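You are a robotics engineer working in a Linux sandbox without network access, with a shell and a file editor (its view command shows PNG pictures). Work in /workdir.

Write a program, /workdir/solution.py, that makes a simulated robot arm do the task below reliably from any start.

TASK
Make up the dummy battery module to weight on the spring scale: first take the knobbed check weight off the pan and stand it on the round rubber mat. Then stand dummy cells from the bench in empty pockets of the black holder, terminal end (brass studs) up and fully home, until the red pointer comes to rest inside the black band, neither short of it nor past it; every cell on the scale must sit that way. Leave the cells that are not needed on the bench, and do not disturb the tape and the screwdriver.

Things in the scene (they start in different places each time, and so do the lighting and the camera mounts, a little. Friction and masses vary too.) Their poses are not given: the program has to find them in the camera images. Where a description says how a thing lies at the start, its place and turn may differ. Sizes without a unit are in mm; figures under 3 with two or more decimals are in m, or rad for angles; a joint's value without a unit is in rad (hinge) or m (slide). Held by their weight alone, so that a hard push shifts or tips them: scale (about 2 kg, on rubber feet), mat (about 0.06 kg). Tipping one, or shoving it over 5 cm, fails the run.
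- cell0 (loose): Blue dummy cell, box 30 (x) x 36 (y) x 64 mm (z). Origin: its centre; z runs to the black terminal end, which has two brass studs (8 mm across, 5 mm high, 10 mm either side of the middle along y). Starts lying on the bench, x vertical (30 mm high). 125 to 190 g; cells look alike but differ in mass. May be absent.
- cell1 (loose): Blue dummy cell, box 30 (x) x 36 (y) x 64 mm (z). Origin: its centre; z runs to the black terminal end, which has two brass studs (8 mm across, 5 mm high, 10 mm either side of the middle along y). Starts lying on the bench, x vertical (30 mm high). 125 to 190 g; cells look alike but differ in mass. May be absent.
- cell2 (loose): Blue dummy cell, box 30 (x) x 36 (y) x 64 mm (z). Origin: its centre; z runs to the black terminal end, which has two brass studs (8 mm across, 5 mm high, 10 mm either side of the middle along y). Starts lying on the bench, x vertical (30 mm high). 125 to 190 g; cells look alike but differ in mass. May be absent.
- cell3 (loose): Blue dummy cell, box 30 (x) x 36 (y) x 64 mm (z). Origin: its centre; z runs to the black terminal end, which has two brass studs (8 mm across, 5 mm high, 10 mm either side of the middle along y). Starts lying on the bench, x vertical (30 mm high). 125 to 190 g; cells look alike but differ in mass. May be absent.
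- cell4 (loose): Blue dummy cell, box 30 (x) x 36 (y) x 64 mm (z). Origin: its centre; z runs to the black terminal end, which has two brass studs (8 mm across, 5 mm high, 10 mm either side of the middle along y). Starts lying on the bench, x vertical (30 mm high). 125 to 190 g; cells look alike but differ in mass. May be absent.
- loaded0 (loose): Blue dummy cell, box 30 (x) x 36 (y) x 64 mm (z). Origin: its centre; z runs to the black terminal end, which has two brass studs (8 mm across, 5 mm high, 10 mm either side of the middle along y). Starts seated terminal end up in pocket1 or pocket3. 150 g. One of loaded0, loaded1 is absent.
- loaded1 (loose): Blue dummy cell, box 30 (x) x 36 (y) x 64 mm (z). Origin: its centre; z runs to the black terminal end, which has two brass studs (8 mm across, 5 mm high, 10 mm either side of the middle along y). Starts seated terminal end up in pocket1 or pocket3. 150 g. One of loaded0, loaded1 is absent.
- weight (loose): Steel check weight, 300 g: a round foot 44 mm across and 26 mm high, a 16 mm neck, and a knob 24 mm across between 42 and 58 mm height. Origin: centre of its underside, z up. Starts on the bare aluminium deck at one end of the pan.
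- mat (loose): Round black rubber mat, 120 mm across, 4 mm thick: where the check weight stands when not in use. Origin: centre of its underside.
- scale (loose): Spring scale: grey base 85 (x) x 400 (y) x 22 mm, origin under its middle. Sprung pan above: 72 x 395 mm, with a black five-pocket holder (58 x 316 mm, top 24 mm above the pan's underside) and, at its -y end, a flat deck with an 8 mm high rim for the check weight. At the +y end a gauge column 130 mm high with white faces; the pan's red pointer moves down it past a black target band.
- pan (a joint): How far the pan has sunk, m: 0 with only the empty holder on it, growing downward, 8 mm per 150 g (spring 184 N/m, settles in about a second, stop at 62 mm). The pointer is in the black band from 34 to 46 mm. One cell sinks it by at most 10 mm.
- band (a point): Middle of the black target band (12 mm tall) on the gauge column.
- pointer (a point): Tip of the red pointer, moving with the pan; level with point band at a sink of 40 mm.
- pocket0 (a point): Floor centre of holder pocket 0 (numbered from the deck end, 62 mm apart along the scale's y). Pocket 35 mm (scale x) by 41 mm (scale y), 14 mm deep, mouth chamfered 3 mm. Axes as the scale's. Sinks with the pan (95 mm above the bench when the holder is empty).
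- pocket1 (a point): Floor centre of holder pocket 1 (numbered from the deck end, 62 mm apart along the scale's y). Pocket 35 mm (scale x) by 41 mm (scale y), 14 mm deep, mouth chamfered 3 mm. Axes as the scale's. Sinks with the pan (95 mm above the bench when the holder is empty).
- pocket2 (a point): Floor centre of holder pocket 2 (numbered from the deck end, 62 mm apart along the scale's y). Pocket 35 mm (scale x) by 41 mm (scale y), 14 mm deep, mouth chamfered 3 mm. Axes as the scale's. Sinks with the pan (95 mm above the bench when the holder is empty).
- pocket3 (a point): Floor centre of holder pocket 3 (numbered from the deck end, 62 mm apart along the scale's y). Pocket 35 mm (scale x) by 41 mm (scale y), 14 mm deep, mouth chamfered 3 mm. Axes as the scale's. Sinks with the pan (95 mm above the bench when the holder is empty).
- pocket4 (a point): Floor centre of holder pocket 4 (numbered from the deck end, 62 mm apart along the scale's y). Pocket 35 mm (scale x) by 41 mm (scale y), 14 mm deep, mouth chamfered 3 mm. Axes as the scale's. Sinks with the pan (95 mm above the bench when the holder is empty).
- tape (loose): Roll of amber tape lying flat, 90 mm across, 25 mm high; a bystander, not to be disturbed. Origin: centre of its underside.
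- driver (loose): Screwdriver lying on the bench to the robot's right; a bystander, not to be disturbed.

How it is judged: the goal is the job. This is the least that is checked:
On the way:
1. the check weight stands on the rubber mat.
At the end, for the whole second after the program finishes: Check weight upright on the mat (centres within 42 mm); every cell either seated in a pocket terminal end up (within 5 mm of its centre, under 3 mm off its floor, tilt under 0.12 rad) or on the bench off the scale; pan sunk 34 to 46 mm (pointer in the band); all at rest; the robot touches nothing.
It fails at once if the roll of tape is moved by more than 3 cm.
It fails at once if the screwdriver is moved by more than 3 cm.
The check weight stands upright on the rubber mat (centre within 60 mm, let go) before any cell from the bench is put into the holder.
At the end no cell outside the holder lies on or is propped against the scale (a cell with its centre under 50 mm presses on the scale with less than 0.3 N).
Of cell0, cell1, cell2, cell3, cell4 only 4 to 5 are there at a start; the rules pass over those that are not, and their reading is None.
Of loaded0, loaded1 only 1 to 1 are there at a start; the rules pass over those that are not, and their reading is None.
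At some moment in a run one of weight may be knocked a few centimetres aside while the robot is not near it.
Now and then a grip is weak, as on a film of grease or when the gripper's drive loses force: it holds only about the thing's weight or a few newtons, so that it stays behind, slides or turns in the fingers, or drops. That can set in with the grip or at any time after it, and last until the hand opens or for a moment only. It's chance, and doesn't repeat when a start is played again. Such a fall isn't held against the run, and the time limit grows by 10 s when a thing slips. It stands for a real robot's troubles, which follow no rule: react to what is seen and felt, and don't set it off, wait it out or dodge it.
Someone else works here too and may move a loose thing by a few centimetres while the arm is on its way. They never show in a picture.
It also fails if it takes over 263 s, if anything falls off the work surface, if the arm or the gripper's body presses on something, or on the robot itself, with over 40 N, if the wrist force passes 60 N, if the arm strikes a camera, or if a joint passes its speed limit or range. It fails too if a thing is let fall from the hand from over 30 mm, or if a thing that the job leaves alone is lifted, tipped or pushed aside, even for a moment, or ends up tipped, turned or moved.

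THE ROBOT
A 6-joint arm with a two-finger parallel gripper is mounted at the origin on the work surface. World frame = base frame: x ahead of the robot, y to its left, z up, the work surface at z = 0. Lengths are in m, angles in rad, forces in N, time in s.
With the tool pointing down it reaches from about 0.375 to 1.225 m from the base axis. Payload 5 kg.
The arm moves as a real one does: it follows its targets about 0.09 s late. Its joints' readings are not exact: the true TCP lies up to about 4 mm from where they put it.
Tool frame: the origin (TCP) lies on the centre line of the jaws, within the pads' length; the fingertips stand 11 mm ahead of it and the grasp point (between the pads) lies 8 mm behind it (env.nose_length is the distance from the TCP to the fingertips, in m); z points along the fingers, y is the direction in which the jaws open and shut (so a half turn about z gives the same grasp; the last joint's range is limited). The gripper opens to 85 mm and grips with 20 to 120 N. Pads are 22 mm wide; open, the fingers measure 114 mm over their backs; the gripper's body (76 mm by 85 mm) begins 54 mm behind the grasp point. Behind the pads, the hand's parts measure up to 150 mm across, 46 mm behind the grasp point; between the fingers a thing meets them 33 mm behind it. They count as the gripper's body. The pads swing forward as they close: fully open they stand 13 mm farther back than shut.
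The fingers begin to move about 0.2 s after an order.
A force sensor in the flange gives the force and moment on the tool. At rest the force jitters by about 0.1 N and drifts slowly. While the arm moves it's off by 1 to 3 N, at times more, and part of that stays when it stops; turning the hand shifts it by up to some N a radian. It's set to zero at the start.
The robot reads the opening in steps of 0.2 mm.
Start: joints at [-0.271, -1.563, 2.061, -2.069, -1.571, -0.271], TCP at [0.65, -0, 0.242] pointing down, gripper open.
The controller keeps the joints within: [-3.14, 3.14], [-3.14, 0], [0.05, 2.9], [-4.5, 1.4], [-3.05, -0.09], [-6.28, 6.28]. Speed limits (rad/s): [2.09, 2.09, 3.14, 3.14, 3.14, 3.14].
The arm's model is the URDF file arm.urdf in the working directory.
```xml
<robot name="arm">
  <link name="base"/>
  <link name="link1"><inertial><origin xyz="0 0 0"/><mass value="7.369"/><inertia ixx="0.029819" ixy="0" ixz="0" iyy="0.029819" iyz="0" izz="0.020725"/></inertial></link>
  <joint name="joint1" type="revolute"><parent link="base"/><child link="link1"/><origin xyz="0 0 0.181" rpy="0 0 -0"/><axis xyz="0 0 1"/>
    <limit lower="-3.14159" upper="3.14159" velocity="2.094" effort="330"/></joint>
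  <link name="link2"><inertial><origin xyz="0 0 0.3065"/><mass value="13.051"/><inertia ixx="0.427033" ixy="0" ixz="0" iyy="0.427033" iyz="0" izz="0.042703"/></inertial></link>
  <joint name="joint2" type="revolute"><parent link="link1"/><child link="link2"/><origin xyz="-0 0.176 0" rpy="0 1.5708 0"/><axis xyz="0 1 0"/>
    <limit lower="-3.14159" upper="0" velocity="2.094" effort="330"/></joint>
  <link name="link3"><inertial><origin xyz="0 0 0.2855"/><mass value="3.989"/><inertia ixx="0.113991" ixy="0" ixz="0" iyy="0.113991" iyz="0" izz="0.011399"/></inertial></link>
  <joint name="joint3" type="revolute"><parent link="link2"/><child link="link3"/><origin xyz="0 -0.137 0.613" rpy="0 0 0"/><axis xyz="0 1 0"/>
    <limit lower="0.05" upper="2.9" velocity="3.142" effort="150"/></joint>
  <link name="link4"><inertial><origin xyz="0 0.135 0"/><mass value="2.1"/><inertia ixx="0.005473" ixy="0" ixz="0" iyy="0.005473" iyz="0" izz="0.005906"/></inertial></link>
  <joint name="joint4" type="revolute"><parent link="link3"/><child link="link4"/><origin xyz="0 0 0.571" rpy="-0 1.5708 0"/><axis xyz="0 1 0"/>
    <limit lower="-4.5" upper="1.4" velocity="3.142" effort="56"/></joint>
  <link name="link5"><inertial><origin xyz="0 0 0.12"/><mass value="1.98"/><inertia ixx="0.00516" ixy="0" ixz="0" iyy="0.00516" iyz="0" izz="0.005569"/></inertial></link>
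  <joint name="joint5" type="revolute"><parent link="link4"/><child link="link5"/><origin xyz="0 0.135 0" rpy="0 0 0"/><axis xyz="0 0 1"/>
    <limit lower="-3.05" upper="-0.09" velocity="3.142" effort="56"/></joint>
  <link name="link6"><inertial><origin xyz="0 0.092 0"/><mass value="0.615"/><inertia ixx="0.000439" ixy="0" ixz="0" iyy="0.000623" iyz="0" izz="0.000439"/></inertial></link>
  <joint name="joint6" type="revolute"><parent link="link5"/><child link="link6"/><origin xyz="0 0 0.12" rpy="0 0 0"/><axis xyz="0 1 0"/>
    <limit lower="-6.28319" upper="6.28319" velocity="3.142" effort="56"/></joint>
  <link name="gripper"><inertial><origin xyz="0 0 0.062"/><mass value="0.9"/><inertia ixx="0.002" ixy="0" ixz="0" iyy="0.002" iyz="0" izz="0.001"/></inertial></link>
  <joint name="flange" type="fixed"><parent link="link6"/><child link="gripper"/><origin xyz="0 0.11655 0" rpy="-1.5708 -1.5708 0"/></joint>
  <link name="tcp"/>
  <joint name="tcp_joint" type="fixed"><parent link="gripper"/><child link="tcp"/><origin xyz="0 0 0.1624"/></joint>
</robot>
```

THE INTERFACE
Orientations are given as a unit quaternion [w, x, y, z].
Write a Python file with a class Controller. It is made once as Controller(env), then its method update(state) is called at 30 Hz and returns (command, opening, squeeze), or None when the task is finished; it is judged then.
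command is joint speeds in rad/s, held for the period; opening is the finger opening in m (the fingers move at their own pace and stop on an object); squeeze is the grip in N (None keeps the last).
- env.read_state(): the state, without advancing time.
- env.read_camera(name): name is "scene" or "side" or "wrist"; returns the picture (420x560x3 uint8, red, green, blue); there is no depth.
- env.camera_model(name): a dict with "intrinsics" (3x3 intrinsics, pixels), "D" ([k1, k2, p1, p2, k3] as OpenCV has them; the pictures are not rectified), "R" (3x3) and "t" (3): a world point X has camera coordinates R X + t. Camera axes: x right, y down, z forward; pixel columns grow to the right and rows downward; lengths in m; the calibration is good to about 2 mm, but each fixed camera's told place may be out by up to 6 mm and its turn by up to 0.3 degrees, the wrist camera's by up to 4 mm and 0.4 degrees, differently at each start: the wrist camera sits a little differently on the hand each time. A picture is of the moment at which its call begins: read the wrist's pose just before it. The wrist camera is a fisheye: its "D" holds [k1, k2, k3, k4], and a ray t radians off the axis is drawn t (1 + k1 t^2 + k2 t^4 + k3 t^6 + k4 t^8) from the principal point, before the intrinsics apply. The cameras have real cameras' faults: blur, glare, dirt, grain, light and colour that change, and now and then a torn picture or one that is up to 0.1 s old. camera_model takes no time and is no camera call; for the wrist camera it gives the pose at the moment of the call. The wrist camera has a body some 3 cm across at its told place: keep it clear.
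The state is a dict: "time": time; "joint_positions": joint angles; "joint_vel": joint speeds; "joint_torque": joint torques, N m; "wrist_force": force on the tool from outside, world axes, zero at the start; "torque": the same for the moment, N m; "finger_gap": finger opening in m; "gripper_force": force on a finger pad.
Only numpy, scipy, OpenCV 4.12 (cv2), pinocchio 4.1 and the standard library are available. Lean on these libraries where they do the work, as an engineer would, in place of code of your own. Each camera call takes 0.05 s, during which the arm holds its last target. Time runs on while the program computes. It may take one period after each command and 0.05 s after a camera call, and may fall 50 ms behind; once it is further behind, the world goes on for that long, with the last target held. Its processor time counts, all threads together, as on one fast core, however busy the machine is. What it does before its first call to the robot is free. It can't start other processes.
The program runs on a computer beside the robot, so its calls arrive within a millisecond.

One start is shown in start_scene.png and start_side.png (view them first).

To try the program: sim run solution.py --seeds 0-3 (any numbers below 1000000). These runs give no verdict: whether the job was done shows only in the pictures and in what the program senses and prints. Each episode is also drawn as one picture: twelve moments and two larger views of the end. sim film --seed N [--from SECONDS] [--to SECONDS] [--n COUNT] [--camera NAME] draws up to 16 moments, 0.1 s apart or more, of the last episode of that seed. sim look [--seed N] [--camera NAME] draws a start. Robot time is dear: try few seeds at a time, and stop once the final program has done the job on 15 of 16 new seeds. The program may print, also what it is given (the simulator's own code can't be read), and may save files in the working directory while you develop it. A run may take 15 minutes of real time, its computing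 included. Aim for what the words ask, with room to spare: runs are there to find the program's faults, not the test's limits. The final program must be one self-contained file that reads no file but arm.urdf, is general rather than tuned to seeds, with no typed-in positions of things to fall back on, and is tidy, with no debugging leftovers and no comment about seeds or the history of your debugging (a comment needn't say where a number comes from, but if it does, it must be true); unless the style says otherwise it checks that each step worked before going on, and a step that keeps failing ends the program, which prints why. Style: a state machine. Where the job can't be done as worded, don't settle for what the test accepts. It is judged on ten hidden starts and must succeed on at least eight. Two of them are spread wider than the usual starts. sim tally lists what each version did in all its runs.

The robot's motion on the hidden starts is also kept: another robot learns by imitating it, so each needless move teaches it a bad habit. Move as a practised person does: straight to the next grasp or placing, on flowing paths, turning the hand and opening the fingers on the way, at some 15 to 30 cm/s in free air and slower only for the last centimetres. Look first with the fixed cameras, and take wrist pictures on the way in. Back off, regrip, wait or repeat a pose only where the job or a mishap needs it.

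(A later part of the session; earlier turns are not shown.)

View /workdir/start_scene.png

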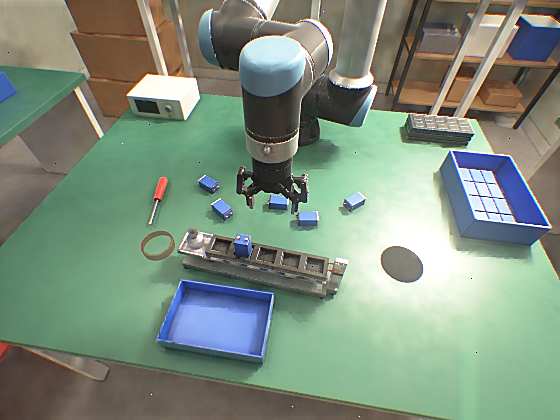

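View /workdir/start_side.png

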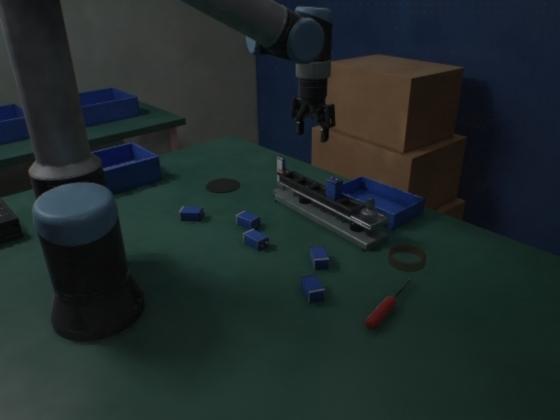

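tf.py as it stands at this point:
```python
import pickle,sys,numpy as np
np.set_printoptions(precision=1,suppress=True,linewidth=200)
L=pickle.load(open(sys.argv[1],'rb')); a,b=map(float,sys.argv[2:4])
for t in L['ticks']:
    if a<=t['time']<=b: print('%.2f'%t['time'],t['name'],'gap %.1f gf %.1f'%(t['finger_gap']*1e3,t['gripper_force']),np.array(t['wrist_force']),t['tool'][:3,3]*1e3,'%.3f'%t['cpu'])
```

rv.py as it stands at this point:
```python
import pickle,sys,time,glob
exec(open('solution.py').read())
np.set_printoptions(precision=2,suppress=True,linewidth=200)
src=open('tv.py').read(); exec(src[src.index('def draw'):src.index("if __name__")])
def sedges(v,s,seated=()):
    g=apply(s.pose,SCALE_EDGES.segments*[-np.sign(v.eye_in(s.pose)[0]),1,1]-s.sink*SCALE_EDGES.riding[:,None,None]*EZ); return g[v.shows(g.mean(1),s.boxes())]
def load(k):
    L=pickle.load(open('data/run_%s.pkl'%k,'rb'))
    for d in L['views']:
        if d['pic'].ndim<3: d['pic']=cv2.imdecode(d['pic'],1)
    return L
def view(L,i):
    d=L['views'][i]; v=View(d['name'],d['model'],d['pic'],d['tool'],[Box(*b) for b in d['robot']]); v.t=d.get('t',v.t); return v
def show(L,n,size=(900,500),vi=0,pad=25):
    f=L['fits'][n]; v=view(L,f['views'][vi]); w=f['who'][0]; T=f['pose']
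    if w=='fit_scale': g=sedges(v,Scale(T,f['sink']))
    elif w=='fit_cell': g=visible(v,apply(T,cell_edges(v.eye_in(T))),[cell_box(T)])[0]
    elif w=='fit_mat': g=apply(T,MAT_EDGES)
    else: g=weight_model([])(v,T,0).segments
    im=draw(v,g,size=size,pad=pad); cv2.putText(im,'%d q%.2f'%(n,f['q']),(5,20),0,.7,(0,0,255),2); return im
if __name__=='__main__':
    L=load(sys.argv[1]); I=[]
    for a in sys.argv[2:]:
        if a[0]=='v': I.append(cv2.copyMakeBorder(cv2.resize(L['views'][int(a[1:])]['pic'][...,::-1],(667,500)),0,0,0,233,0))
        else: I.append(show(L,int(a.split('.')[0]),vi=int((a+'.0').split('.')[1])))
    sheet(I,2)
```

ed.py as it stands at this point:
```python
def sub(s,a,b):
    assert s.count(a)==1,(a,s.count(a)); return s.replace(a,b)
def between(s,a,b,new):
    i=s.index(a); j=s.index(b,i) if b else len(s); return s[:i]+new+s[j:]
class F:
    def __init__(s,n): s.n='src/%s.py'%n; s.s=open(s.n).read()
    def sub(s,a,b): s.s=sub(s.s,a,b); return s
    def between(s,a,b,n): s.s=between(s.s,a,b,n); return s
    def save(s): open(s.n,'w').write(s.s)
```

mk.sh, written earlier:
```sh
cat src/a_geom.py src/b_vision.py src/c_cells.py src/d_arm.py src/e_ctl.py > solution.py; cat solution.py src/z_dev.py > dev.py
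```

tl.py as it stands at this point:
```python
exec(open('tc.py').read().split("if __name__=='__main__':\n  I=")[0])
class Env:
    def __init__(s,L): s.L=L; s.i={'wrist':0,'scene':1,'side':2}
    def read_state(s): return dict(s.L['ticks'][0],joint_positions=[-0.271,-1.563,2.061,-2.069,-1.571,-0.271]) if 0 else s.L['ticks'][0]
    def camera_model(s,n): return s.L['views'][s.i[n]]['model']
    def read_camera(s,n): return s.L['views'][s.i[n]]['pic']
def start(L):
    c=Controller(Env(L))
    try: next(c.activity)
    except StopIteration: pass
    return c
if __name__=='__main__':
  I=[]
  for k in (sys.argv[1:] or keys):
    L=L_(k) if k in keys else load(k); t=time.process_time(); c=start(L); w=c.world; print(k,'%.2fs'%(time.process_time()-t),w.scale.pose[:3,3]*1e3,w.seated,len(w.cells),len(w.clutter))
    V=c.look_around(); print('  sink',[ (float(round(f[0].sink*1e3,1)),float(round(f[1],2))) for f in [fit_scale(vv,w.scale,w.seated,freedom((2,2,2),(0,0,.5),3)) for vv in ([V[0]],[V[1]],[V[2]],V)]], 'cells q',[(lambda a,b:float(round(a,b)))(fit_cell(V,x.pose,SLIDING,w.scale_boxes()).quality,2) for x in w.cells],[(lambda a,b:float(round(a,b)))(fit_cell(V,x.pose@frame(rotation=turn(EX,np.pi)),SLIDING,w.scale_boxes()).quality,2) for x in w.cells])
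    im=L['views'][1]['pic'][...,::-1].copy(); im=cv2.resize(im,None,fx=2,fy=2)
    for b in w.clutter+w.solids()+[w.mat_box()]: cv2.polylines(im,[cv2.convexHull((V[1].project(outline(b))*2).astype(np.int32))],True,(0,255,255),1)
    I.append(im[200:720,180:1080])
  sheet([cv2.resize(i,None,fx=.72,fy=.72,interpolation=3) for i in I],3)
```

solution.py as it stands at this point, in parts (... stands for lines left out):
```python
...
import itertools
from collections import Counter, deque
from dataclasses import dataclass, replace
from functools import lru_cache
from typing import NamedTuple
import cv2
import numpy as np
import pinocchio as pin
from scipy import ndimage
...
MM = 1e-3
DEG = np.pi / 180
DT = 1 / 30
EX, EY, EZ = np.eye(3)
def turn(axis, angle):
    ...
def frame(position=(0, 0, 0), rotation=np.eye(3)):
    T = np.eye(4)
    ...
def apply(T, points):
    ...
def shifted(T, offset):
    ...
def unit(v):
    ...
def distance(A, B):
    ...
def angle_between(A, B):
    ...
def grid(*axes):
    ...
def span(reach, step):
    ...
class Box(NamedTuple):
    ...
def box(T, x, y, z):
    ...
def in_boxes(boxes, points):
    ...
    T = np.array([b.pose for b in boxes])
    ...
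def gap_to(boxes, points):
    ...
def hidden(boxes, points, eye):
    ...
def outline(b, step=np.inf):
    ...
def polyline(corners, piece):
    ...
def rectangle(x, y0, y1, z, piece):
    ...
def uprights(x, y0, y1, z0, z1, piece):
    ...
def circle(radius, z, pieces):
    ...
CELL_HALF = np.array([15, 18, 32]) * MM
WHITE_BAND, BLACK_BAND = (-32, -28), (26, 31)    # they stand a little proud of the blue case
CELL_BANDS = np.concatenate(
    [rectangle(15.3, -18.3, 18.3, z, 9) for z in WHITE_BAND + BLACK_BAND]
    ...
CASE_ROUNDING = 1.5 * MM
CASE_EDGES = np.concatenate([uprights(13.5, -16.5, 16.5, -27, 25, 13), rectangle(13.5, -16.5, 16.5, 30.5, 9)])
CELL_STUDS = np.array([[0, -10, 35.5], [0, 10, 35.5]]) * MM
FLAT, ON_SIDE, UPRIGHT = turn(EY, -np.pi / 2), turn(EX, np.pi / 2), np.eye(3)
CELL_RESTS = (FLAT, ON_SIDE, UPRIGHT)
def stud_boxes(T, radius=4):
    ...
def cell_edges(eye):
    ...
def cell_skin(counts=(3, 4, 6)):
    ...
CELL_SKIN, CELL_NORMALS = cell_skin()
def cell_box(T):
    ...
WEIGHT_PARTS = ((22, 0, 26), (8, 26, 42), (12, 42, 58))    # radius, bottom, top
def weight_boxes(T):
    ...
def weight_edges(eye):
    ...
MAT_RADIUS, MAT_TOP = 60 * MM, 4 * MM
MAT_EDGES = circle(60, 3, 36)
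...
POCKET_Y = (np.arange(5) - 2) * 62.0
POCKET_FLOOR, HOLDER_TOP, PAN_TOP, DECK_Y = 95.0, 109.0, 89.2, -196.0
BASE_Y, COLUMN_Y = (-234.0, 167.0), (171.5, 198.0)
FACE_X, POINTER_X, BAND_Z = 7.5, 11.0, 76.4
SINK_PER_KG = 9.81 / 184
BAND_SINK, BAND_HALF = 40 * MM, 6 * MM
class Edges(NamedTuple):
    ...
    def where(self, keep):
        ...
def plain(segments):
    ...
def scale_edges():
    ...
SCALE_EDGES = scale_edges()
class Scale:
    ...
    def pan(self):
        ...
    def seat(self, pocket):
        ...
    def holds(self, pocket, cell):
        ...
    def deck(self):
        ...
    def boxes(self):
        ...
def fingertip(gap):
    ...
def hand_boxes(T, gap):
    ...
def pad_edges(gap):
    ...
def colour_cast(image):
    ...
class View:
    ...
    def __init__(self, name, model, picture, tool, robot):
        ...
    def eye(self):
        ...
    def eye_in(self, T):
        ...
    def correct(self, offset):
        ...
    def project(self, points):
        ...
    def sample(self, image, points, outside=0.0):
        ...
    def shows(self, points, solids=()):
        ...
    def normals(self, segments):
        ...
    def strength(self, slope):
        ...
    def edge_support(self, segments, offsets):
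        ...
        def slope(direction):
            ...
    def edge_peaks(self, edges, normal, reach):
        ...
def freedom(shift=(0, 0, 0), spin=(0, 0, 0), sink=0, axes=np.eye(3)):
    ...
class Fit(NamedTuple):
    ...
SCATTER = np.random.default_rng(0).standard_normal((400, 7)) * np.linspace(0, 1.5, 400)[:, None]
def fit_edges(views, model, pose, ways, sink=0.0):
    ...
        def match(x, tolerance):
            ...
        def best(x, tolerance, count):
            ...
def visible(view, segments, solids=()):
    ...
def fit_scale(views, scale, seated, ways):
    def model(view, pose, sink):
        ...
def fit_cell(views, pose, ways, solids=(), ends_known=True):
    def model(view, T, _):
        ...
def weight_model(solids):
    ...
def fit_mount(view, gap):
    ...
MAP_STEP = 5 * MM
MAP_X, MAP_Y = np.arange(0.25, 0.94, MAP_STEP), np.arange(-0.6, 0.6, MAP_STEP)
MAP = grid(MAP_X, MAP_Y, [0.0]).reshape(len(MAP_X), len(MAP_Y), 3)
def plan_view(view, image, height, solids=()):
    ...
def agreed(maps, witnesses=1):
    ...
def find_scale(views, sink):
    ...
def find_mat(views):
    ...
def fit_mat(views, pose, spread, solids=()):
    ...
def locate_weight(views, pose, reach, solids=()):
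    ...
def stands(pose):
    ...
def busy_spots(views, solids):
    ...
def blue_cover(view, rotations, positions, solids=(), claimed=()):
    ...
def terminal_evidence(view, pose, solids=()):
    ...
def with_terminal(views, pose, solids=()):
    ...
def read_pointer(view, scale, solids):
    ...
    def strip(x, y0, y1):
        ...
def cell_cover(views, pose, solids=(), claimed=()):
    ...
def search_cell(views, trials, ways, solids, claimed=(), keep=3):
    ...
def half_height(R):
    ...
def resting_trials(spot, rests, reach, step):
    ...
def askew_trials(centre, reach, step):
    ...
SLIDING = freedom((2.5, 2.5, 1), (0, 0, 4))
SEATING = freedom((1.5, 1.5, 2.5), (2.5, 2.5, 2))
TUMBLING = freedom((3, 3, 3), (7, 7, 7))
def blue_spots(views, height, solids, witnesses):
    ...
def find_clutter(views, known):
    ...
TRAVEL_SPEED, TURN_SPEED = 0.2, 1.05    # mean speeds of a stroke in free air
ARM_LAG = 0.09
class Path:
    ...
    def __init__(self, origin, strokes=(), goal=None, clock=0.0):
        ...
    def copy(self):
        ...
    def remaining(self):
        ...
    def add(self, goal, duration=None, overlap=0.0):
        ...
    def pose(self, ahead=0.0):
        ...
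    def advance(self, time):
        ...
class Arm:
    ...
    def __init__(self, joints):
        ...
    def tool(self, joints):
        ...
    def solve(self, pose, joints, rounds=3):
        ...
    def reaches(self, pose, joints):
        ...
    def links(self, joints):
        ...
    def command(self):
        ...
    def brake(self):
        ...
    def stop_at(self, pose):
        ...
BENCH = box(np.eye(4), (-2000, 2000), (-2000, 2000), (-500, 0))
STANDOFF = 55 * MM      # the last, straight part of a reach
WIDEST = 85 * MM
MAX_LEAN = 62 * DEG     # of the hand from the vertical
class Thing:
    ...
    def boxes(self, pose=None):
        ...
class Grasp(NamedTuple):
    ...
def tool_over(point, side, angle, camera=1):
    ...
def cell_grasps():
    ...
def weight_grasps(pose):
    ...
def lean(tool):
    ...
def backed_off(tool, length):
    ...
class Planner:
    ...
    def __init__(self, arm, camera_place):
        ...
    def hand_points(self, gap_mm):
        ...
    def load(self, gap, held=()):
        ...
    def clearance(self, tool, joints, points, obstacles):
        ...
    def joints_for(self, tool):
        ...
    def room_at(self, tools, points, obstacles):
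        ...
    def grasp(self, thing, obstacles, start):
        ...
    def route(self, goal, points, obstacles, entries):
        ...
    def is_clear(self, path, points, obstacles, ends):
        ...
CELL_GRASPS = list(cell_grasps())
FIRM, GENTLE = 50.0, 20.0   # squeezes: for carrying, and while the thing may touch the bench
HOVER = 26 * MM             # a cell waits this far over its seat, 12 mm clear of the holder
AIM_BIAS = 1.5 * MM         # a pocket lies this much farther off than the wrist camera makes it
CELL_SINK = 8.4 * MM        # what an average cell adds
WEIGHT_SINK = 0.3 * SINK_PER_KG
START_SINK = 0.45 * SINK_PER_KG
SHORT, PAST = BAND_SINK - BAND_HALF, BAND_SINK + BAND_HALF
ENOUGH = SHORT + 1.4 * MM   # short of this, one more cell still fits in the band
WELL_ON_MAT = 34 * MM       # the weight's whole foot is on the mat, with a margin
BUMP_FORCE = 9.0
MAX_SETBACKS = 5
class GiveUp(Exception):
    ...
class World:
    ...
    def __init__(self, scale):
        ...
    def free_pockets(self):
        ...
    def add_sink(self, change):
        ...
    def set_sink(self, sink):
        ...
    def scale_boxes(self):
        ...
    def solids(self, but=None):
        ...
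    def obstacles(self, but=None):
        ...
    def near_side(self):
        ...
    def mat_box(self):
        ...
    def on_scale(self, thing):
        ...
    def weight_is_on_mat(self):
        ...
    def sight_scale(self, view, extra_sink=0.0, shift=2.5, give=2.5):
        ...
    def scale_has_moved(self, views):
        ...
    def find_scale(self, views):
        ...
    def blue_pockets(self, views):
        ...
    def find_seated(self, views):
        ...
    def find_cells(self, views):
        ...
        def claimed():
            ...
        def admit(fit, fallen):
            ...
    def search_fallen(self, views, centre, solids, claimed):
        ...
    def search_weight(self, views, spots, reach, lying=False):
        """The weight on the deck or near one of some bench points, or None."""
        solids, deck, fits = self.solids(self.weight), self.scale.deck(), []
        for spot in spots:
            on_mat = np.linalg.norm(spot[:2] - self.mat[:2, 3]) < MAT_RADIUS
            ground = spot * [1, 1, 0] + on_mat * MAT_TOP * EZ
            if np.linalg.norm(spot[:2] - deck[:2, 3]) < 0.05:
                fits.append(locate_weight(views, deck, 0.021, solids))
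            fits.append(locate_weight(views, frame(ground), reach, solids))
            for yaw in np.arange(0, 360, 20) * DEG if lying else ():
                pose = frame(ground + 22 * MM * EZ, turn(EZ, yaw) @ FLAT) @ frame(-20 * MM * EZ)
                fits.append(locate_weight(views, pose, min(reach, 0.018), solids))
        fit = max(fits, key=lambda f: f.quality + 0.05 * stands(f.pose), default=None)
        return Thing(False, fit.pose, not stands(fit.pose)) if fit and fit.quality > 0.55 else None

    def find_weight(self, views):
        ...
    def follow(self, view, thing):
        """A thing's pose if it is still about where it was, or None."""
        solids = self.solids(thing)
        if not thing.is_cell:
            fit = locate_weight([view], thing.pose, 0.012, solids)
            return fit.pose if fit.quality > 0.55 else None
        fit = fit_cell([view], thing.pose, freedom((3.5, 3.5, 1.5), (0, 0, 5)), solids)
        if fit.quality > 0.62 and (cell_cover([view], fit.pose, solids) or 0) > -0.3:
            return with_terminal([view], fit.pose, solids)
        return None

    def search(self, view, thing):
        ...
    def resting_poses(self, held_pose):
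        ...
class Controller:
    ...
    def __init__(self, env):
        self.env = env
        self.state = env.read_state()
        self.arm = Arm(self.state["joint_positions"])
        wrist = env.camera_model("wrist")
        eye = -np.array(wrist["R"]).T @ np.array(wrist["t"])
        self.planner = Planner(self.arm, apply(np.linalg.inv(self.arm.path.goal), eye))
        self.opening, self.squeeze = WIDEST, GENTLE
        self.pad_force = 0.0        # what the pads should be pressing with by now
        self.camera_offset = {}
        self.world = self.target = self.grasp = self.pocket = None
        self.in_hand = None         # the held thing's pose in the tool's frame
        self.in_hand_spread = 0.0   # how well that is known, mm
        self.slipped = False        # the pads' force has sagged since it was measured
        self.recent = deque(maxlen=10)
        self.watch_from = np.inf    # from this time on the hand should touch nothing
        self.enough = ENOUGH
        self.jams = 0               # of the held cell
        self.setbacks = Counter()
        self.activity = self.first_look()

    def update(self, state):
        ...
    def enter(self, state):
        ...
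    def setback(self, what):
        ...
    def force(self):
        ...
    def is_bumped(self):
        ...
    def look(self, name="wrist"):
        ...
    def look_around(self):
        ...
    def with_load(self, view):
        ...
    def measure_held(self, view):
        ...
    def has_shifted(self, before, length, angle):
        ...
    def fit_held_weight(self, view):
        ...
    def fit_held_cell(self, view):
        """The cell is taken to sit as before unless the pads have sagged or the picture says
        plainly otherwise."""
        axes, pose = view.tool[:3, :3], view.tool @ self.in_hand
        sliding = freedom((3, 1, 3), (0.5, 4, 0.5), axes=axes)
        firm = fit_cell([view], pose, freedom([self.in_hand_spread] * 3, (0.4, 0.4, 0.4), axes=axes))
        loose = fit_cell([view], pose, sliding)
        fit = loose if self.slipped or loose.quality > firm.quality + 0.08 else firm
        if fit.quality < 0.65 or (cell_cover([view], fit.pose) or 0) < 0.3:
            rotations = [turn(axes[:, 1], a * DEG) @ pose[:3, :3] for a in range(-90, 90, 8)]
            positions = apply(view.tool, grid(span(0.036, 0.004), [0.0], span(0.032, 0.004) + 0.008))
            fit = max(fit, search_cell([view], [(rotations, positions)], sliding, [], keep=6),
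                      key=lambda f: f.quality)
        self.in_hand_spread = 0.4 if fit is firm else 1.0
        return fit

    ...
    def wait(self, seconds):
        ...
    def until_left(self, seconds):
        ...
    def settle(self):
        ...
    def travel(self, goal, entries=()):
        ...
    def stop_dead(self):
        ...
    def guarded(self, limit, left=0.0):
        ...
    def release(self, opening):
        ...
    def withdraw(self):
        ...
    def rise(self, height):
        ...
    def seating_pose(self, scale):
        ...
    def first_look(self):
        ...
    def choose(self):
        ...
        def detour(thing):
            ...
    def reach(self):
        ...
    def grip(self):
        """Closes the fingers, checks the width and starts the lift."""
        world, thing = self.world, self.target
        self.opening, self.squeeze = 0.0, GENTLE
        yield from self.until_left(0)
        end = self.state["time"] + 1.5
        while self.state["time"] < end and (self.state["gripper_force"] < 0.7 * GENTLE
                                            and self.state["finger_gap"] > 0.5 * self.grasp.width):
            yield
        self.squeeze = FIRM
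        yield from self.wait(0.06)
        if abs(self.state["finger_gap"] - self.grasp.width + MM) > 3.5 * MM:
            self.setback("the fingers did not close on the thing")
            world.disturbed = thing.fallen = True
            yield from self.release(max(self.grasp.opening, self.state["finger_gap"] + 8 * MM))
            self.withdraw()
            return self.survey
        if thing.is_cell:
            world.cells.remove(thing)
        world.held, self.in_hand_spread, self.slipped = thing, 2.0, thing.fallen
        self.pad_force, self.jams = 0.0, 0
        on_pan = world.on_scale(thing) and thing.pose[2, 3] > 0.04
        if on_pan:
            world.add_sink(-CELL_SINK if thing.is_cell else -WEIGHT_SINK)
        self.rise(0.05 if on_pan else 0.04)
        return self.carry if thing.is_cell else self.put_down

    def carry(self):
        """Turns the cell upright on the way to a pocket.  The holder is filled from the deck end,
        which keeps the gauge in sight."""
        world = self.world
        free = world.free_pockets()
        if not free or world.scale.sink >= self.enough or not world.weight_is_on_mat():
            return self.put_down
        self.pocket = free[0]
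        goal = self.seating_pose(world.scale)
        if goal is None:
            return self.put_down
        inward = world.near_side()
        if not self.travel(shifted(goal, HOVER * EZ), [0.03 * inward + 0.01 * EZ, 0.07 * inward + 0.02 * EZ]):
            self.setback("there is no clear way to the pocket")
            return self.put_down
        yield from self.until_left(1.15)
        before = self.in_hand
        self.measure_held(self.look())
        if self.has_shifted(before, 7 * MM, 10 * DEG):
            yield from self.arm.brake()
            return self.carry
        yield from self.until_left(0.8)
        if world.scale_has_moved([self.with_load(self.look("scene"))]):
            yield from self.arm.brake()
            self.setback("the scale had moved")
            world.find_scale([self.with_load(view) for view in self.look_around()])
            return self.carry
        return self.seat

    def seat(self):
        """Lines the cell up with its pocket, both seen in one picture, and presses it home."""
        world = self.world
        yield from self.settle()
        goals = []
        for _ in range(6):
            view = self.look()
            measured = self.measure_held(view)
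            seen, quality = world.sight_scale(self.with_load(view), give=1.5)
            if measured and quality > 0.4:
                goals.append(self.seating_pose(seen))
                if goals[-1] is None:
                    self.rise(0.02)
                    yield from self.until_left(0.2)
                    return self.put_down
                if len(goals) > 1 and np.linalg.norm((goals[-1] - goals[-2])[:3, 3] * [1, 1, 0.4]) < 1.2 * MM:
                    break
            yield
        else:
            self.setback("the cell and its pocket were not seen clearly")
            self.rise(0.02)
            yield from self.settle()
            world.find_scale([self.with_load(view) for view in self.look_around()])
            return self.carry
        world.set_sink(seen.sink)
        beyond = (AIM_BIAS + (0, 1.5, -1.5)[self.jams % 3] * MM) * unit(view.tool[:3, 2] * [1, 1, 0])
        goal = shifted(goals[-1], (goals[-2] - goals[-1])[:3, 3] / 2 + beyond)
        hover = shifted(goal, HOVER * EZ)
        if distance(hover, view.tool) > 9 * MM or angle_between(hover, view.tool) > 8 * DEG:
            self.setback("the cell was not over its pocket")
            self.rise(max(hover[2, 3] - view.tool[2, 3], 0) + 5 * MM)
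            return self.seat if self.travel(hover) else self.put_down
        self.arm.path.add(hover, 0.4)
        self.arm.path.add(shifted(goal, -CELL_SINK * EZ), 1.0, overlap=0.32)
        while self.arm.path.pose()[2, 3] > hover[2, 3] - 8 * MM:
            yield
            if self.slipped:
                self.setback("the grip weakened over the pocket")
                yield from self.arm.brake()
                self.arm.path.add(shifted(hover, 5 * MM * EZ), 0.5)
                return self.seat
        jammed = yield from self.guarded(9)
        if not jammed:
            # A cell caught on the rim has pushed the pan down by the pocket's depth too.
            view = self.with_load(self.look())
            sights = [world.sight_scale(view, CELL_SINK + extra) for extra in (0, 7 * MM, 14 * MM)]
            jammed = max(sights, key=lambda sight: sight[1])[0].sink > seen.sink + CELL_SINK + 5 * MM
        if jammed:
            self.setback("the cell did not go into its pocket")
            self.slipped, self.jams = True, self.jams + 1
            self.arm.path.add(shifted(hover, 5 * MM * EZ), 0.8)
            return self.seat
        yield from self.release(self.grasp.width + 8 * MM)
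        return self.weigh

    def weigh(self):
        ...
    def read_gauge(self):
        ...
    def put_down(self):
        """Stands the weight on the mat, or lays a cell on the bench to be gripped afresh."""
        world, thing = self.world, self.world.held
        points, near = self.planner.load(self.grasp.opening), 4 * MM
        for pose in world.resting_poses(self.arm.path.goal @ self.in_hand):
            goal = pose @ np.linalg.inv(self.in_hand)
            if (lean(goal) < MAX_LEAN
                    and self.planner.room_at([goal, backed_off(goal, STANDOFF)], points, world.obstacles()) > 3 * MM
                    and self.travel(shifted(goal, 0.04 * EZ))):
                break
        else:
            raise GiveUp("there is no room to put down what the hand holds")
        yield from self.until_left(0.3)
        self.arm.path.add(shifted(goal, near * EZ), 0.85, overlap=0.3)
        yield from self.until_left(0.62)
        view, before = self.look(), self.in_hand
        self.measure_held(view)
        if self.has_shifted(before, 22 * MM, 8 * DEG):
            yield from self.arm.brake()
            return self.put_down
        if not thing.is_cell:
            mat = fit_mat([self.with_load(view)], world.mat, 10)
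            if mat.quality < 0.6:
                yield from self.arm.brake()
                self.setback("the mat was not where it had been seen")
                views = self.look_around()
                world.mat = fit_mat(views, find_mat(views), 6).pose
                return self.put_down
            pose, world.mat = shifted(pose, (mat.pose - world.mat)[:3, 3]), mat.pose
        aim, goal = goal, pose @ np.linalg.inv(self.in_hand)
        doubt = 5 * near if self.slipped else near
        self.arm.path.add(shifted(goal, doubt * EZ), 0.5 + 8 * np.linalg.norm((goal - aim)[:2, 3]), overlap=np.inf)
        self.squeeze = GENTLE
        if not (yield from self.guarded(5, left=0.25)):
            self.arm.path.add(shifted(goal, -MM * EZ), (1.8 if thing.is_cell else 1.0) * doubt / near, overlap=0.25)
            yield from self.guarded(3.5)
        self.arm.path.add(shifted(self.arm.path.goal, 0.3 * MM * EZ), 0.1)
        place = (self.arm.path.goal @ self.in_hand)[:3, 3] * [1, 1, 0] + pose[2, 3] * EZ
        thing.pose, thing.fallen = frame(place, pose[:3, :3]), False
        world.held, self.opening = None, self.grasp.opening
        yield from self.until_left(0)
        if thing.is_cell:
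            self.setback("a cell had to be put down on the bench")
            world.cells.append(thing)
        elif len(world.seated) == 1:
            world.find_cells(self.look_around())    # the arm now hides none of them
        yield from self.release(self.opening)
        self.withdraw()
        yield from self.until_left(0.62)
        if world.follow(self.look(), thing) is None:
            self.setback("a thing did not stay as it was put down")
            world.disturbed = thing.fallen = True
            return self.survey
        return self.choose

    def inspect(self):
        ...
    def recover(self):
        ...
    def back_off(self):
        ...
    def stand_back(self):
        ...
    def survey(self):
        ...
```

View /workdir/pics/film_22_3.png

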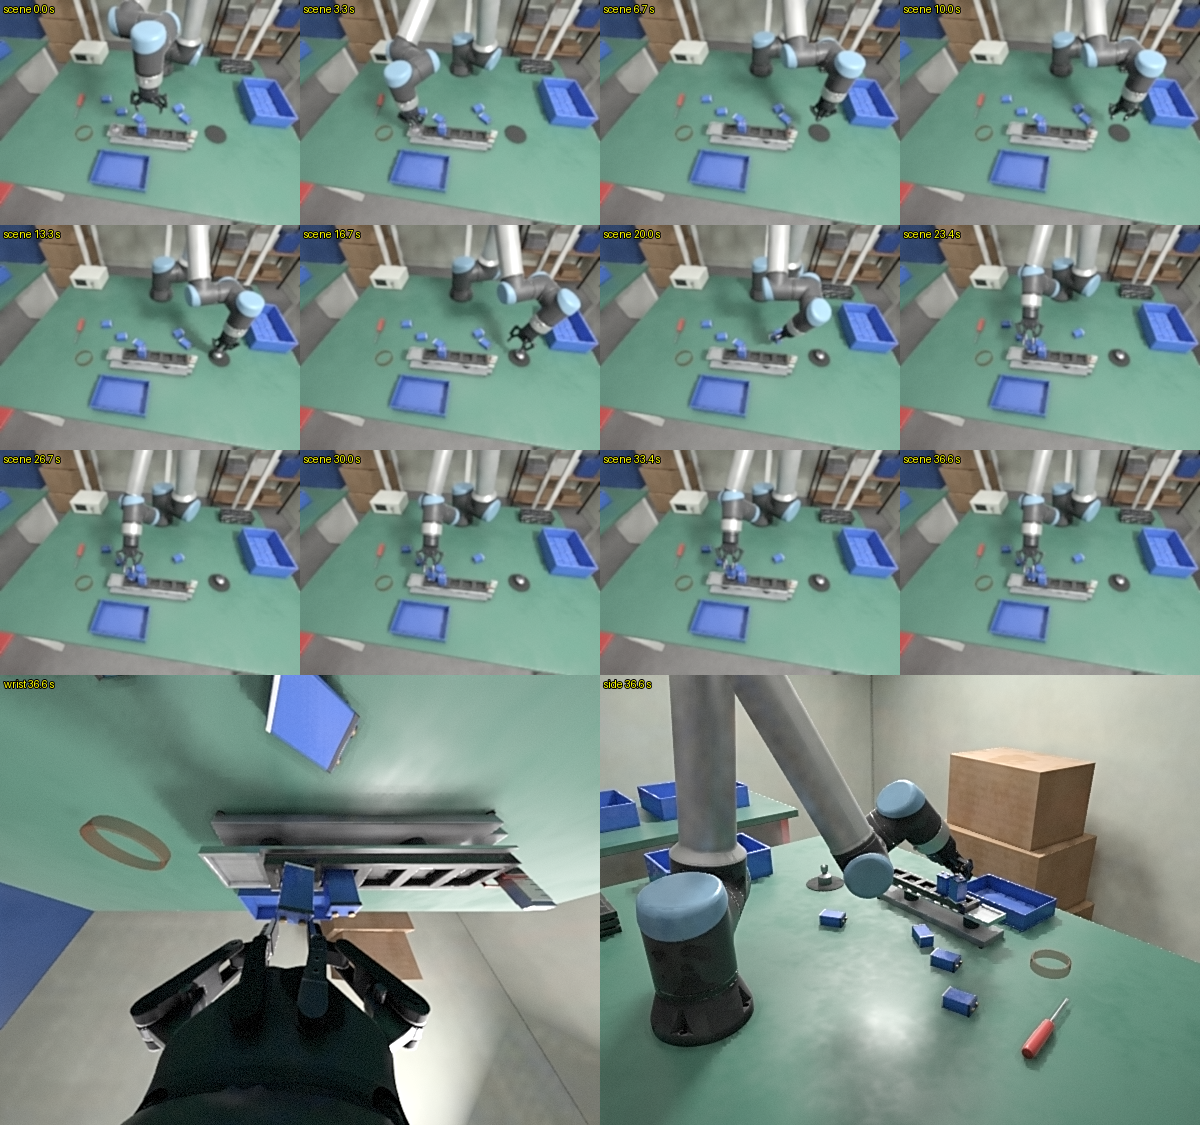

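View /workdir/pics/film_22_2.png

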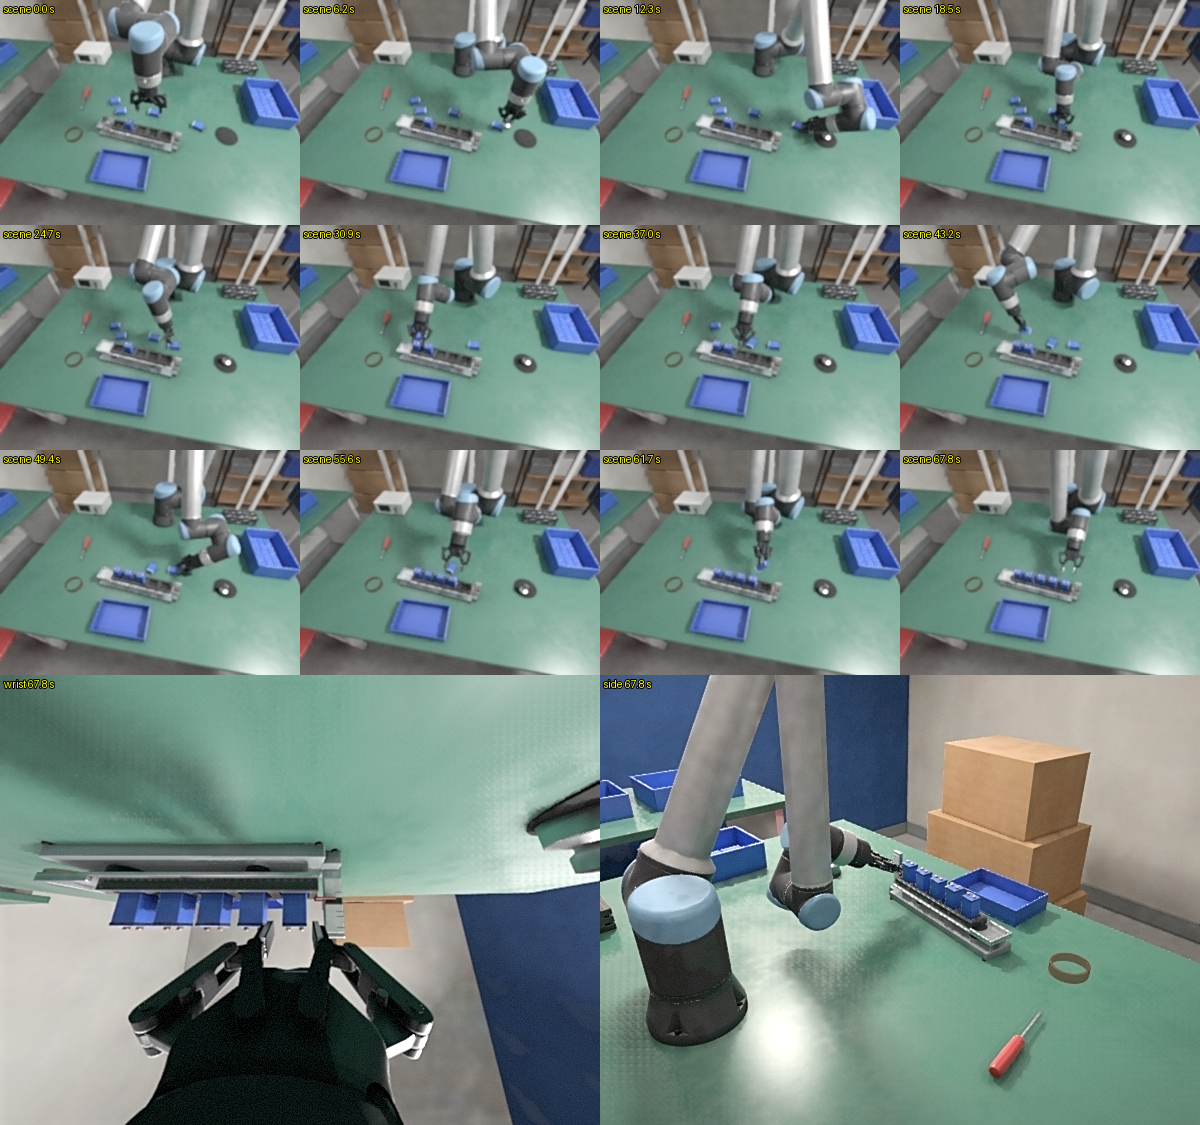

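```bash
cd /workdir && cp data/run_01527.pkl data/stud_01527.pkl; python3 tf.py data/run_01527.pkl 20.7 27 | awk 'NR%8==0'; python3 rv.py 01527 v16 v25 v38 v47; cp z.png z2.png;  python3 rv.py 23083 76 74
```

View /workdir/z2.png

View /workdir/z.png

```text
20.96 seat gap 35.1 gf 50.0 [-1.8 -2.1 -1.7] [600.3 -88.6 166.6] 0.000
21.23 seat gap 40.4 gf 0.4 [-0.6  0.1  0.2] [639.8 -96.3 159.6] 0.000
21.54 seat gap 34.7 gf 47.3 [-2.8 -1.8 -0.2] [646.6 -95.9 157.8] 0.069
22.06 seat gap 34.7 gf 47.3 [-2.6 -1.7 -0.4] [646.6 -95.9 157.9] 0.000
22.32 seat gap 34.7 gf 47.6 [-2.1 -0.8 -1.8] [646.6 -95.9 163.6] 0.000
22.59 seat gap 34.7 gf 47.9 [-0.9 -1.8 -1.9] [646.6 -95.9 175.3] 0.000
23.27 seat gap 34.7 gf 47.9 [-0.9 -1.4 -2.9] [646.6 -95.9 177.7] 0.000
23.54 seat gap 34.7 gf 47.9 [-0.8 -1.4 -2.1] [646.5 -95.9 173.9] 0.000
23.81 seat gap 34.7 gf 48.2 [-0.6 -1.   0.2] [646.3 -95.8 161.5] 0.000
24.07 seat gap 34.7 gf 48.4 [-0.5 -1.   0.4] [646.3 -95.8 157.9] 0.073
24.64 seat gap 34.7 gf 48.3 [-0.7 -1.2  0.7] [646.3 -95.8 158. ] 0.000
24.91 seat gap 34.7 gf 48.0 [-0.5 -1.5 -1.7] [646.2 -95.8 162.3] 0.000
25.18 seat gap 34.7 gf 47.9 [-1.1 -1.1 -2.6] [646.2 -95.8 174.1] 0.000
25.44 seat gap 34.7 gf 47.9 [-0.9 -1.3 -2.9] [646.1 -95.8 177.7] 0.291
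26.11 seat gap 34.7 gf 47.9 [-1.3 -0.9 -2.1] [646.2 -95.8 175.1] 0.000
26.38 seat gap 40.4 gf 0.5 [ 0.  -1.1  0.4] [646.3 -95.8 162.7] 0.000
26.64 seat gap 32.5 gf 48.2 [-1.  -0.   1.1] [646.3 -95.8 157.8] 0.000
```

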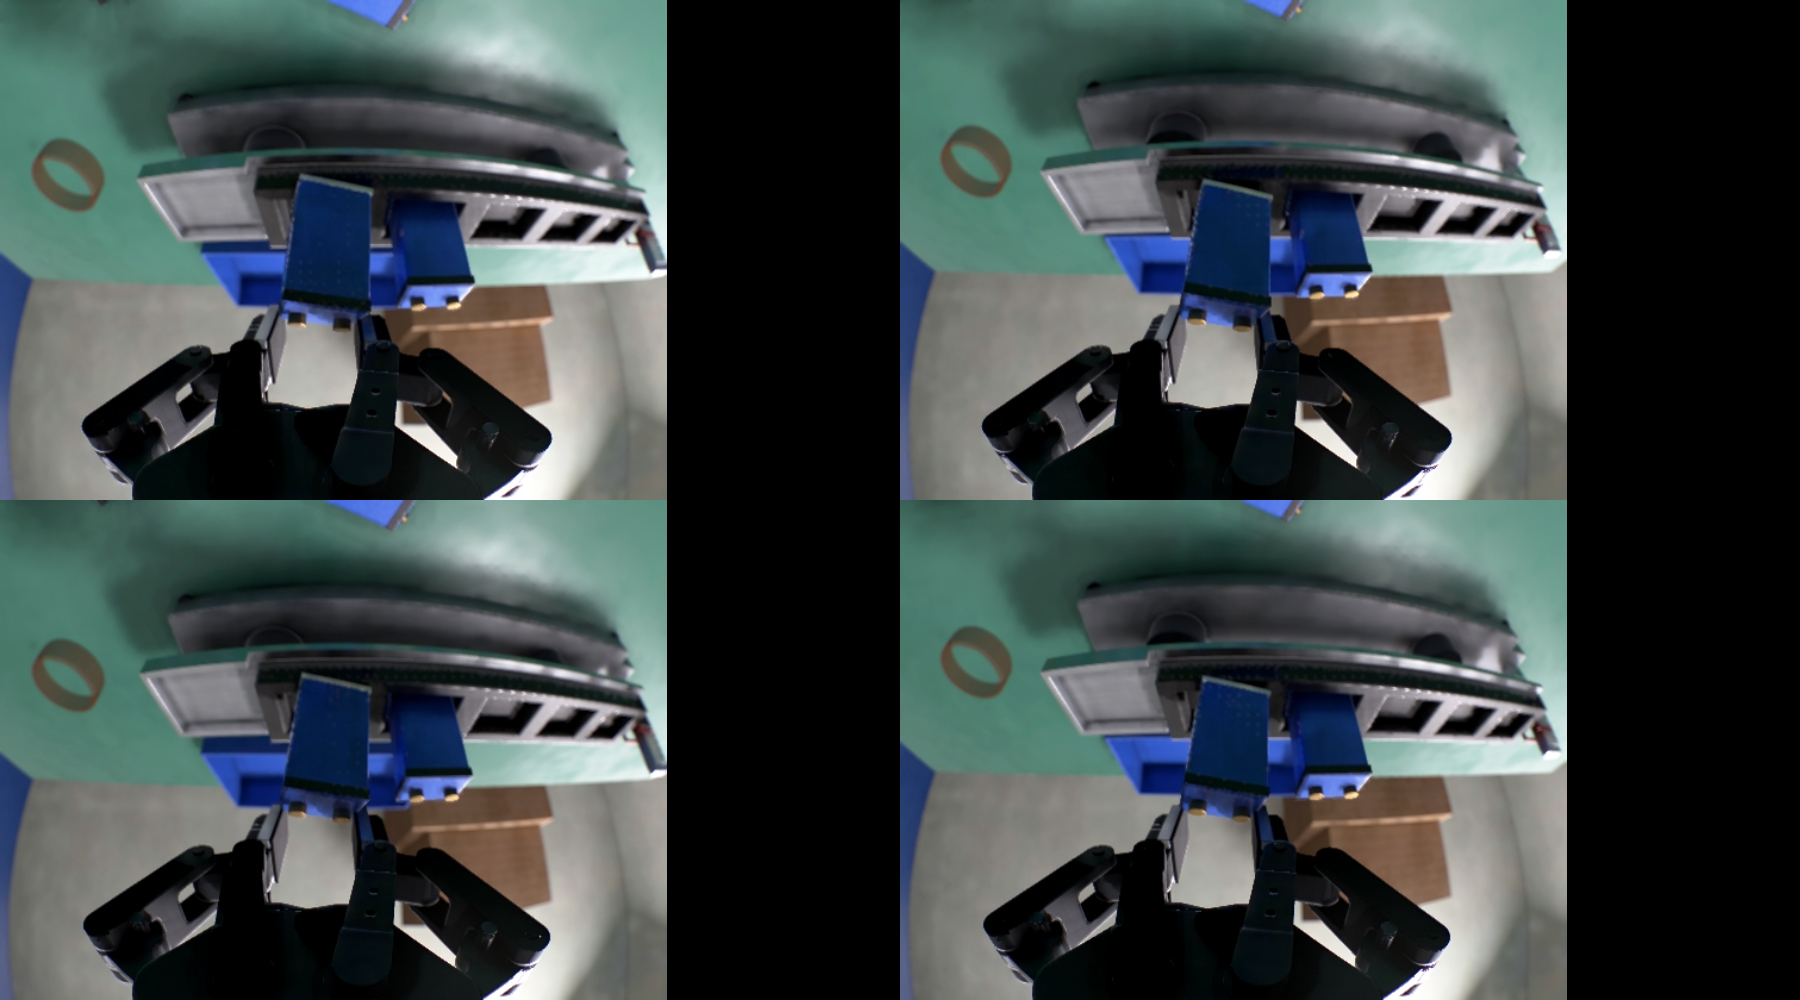

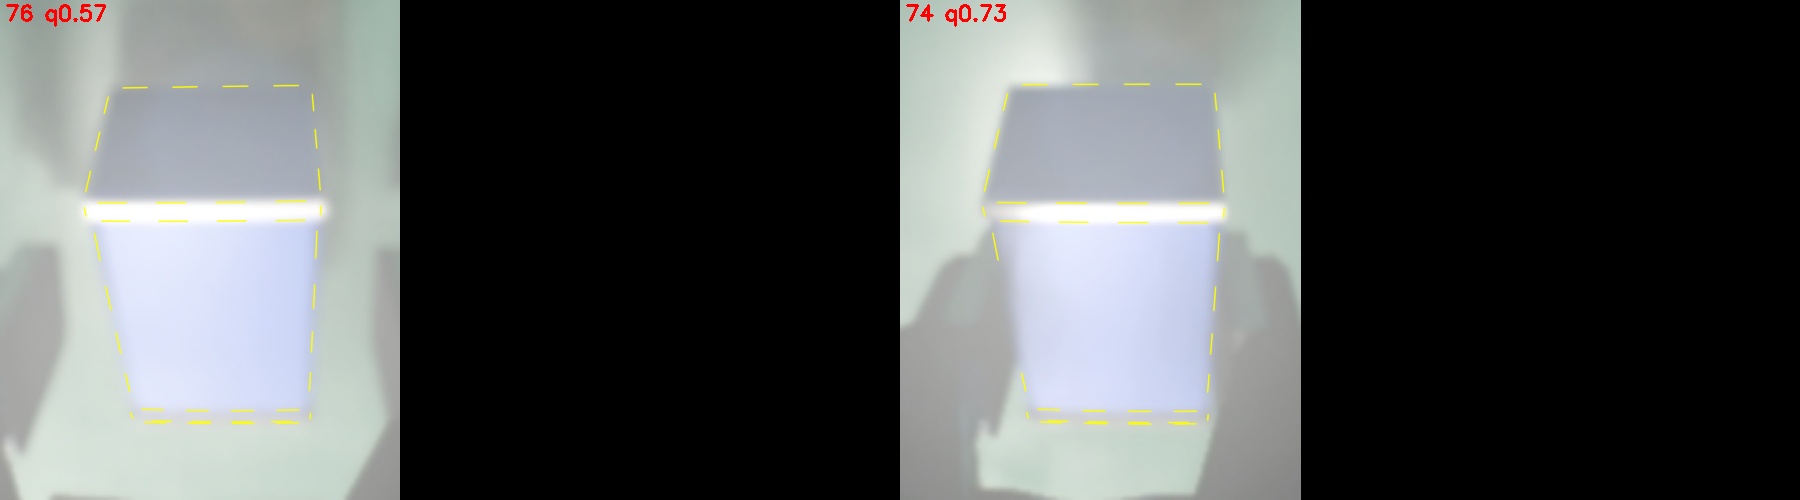

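```bash
cd /workdir && cat > p10.py <<'E'
from ed import *
e=F('e_ctl')
e.sub("""        if fit.quality > 0.62 and (cell_cover([view], fit.pose, solids) or 0) > -0.3:
""","""        cover = cell_cover([view], fit.pose, solids) or 0
        if cover > -0.3 and fit.quality > (0.5 if cover > 0.7 else 0.62):
""")
e.between("        solids, deck, fits = self.solids(self.weight)","        fit = max(fits, key=lambda f: f.quality + 0.05","""        solids, deck = self.solids(self.weight), self.scale.deck()
        grounds = [spot * [1, 1, 0] + (np.linalg.norm(spot[:2] - self.mat[:2, 3]) < MAT_RADIUS) * MAT_TOP * EZ
                   for spot in spots]
        fits = [locate_weight(views, frame(ground), reach, solids) for ground in grounds]
        if any(np.linalg.norm(spot[:2] - deck[:2, 3]) < 0.06 for spot in spots):
            fits.append(locate_weight(views, deck, 0.021, solids))
        for ground in grounds if lying else ():
            if max(fit.quality for fit in fits) > 0.68:
                break
            for yaw in np.arange(0, 360, 20) * DEG:
                pose = frame(ground + 22 * MM * EZ, turn(EZ, yaw) @ FLAT) @ frame(-20 * MM * EZ)
                fits.append(locate_weight(views, pose, min(reach, 0.018), solids))
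""")
e.sub("""        return Thing(False, fit.pose, not stands(fit.pose)) if fit and fit.quality > 0.55 else None
""","""        if fit and fit.quality + 0.05 * stands(fit.pose) > 0.6:
            return Thing(False, fit.pose, not stands(fit.pose))
        return None
""")
e.between("            positions = apply(view.tool, grid(span(0.036","        self.in_hand_spread = 0.4","""            positions = apply(view.tool, grid(span(0.044, 0.004), [0.0], span(0.036, 0.004) + 0.01))
            found = search_cell([view], [(rotations, positions)], freedom((3, 3, 3), (4, 4, 4)), [], keep=6)
            fit = max(fit, found, key=lambda f: f.quality)
""")
e.sub("""            self.setback("the cell and its pocket were not seen clearly")
            self.rise(0.02)
            yield from self.settle()
""","""            self.setback("the cell and its pocket were not seen clearly")
            self.tries += 1
            self.rise(0.03)
            yield from self.settle()
""")
e.sub("self.jams = 0               # of the held cell","self.tries = 0              # failed ones, to seat the held cell").sub("self.pad_force, self.jams =","self.pad_force, self.tries =").sub("[self.jams % 3]","[self.tries % 3]").sub("self.slipped, self.jams = True, self.jams + 1","self.slipped, self.tries = True, self.tries + 1")
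e.sub("""            self.arm.path.add(shifted(hover, 5 * MM * EZ), 0.8)
            return self.seat
""","""            self.arm.path.add(shifted(hover, 5 * MM * EZ), 0.8)
            return self.seat if self.tries < 3 else self.put_down
""")
e.sub("if not free or world.scale.sink >= self.enough or not world.weight_is_on_mat():","if not free or self.tries > 2 or world.scale.sink >= self.enough or not world.weight_is_on_mat():")
e.sub("doubt = 5 * near if self.slipped else near","doubt = 7 * near if self.slipped else near").sub("(1.8 if thing.is_cell else 1.0) * doubt / near, overlap","(1.6 if thing.is_cell else 1.0) * doubt / near, overlap")
e.save()
E
python3 p10.py; sh mk.sh; cat > th.py <<'E'
exec(open('tl.py').read().split("if __name__=='__main__':\n  I=")[0])
L=pickle.load(open('data/stud_01527.pkl','rb'))
for d in L['views']: d['pic']=cv2.imdecode(d['pic'],1)
c=Controller(Env(L)); I=[]
for n in (148,217,308,377):
    f=L['fits'][n]; v=view(L,f['views'][0]); c.in_hand=np.linalg.inv(v.tool)@f['p0']; c.slipped=True; c.in_hand_spread=1; t=time.process_time(); r=c.fit_held_cell(v); print(r.quality,(np.linalg.inv(v.tool)@r.pose)[:3,3]*1e3,angle_between(r.pose,f['p0'])/DEG,time.process_time()-t)
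    I.append(draw(v,visible(v,apply(r.pose,cell_edges(v.eye_in(r.pose))),[cell_box(r.pose)])[0],size=(450,450),pad=25))
sheet(I,4)
E
python3 th.py
```

View /workdir/z.png

```text
0.5559373899415879 [30.97  1.67 44.39] 172.8246561637974 0.06133207000000018
0.5639710580722188 [23.24  0.52 47.61] 8.980427844178065 0.060337440000000075
0.7288237780417699 [34.39  2.33 46.94] 23.05589286295129 0.05846530700000008
0.7061017634504793 [32.81  1.66 48.41] 16.951149972908933 0.05954995899999993
```

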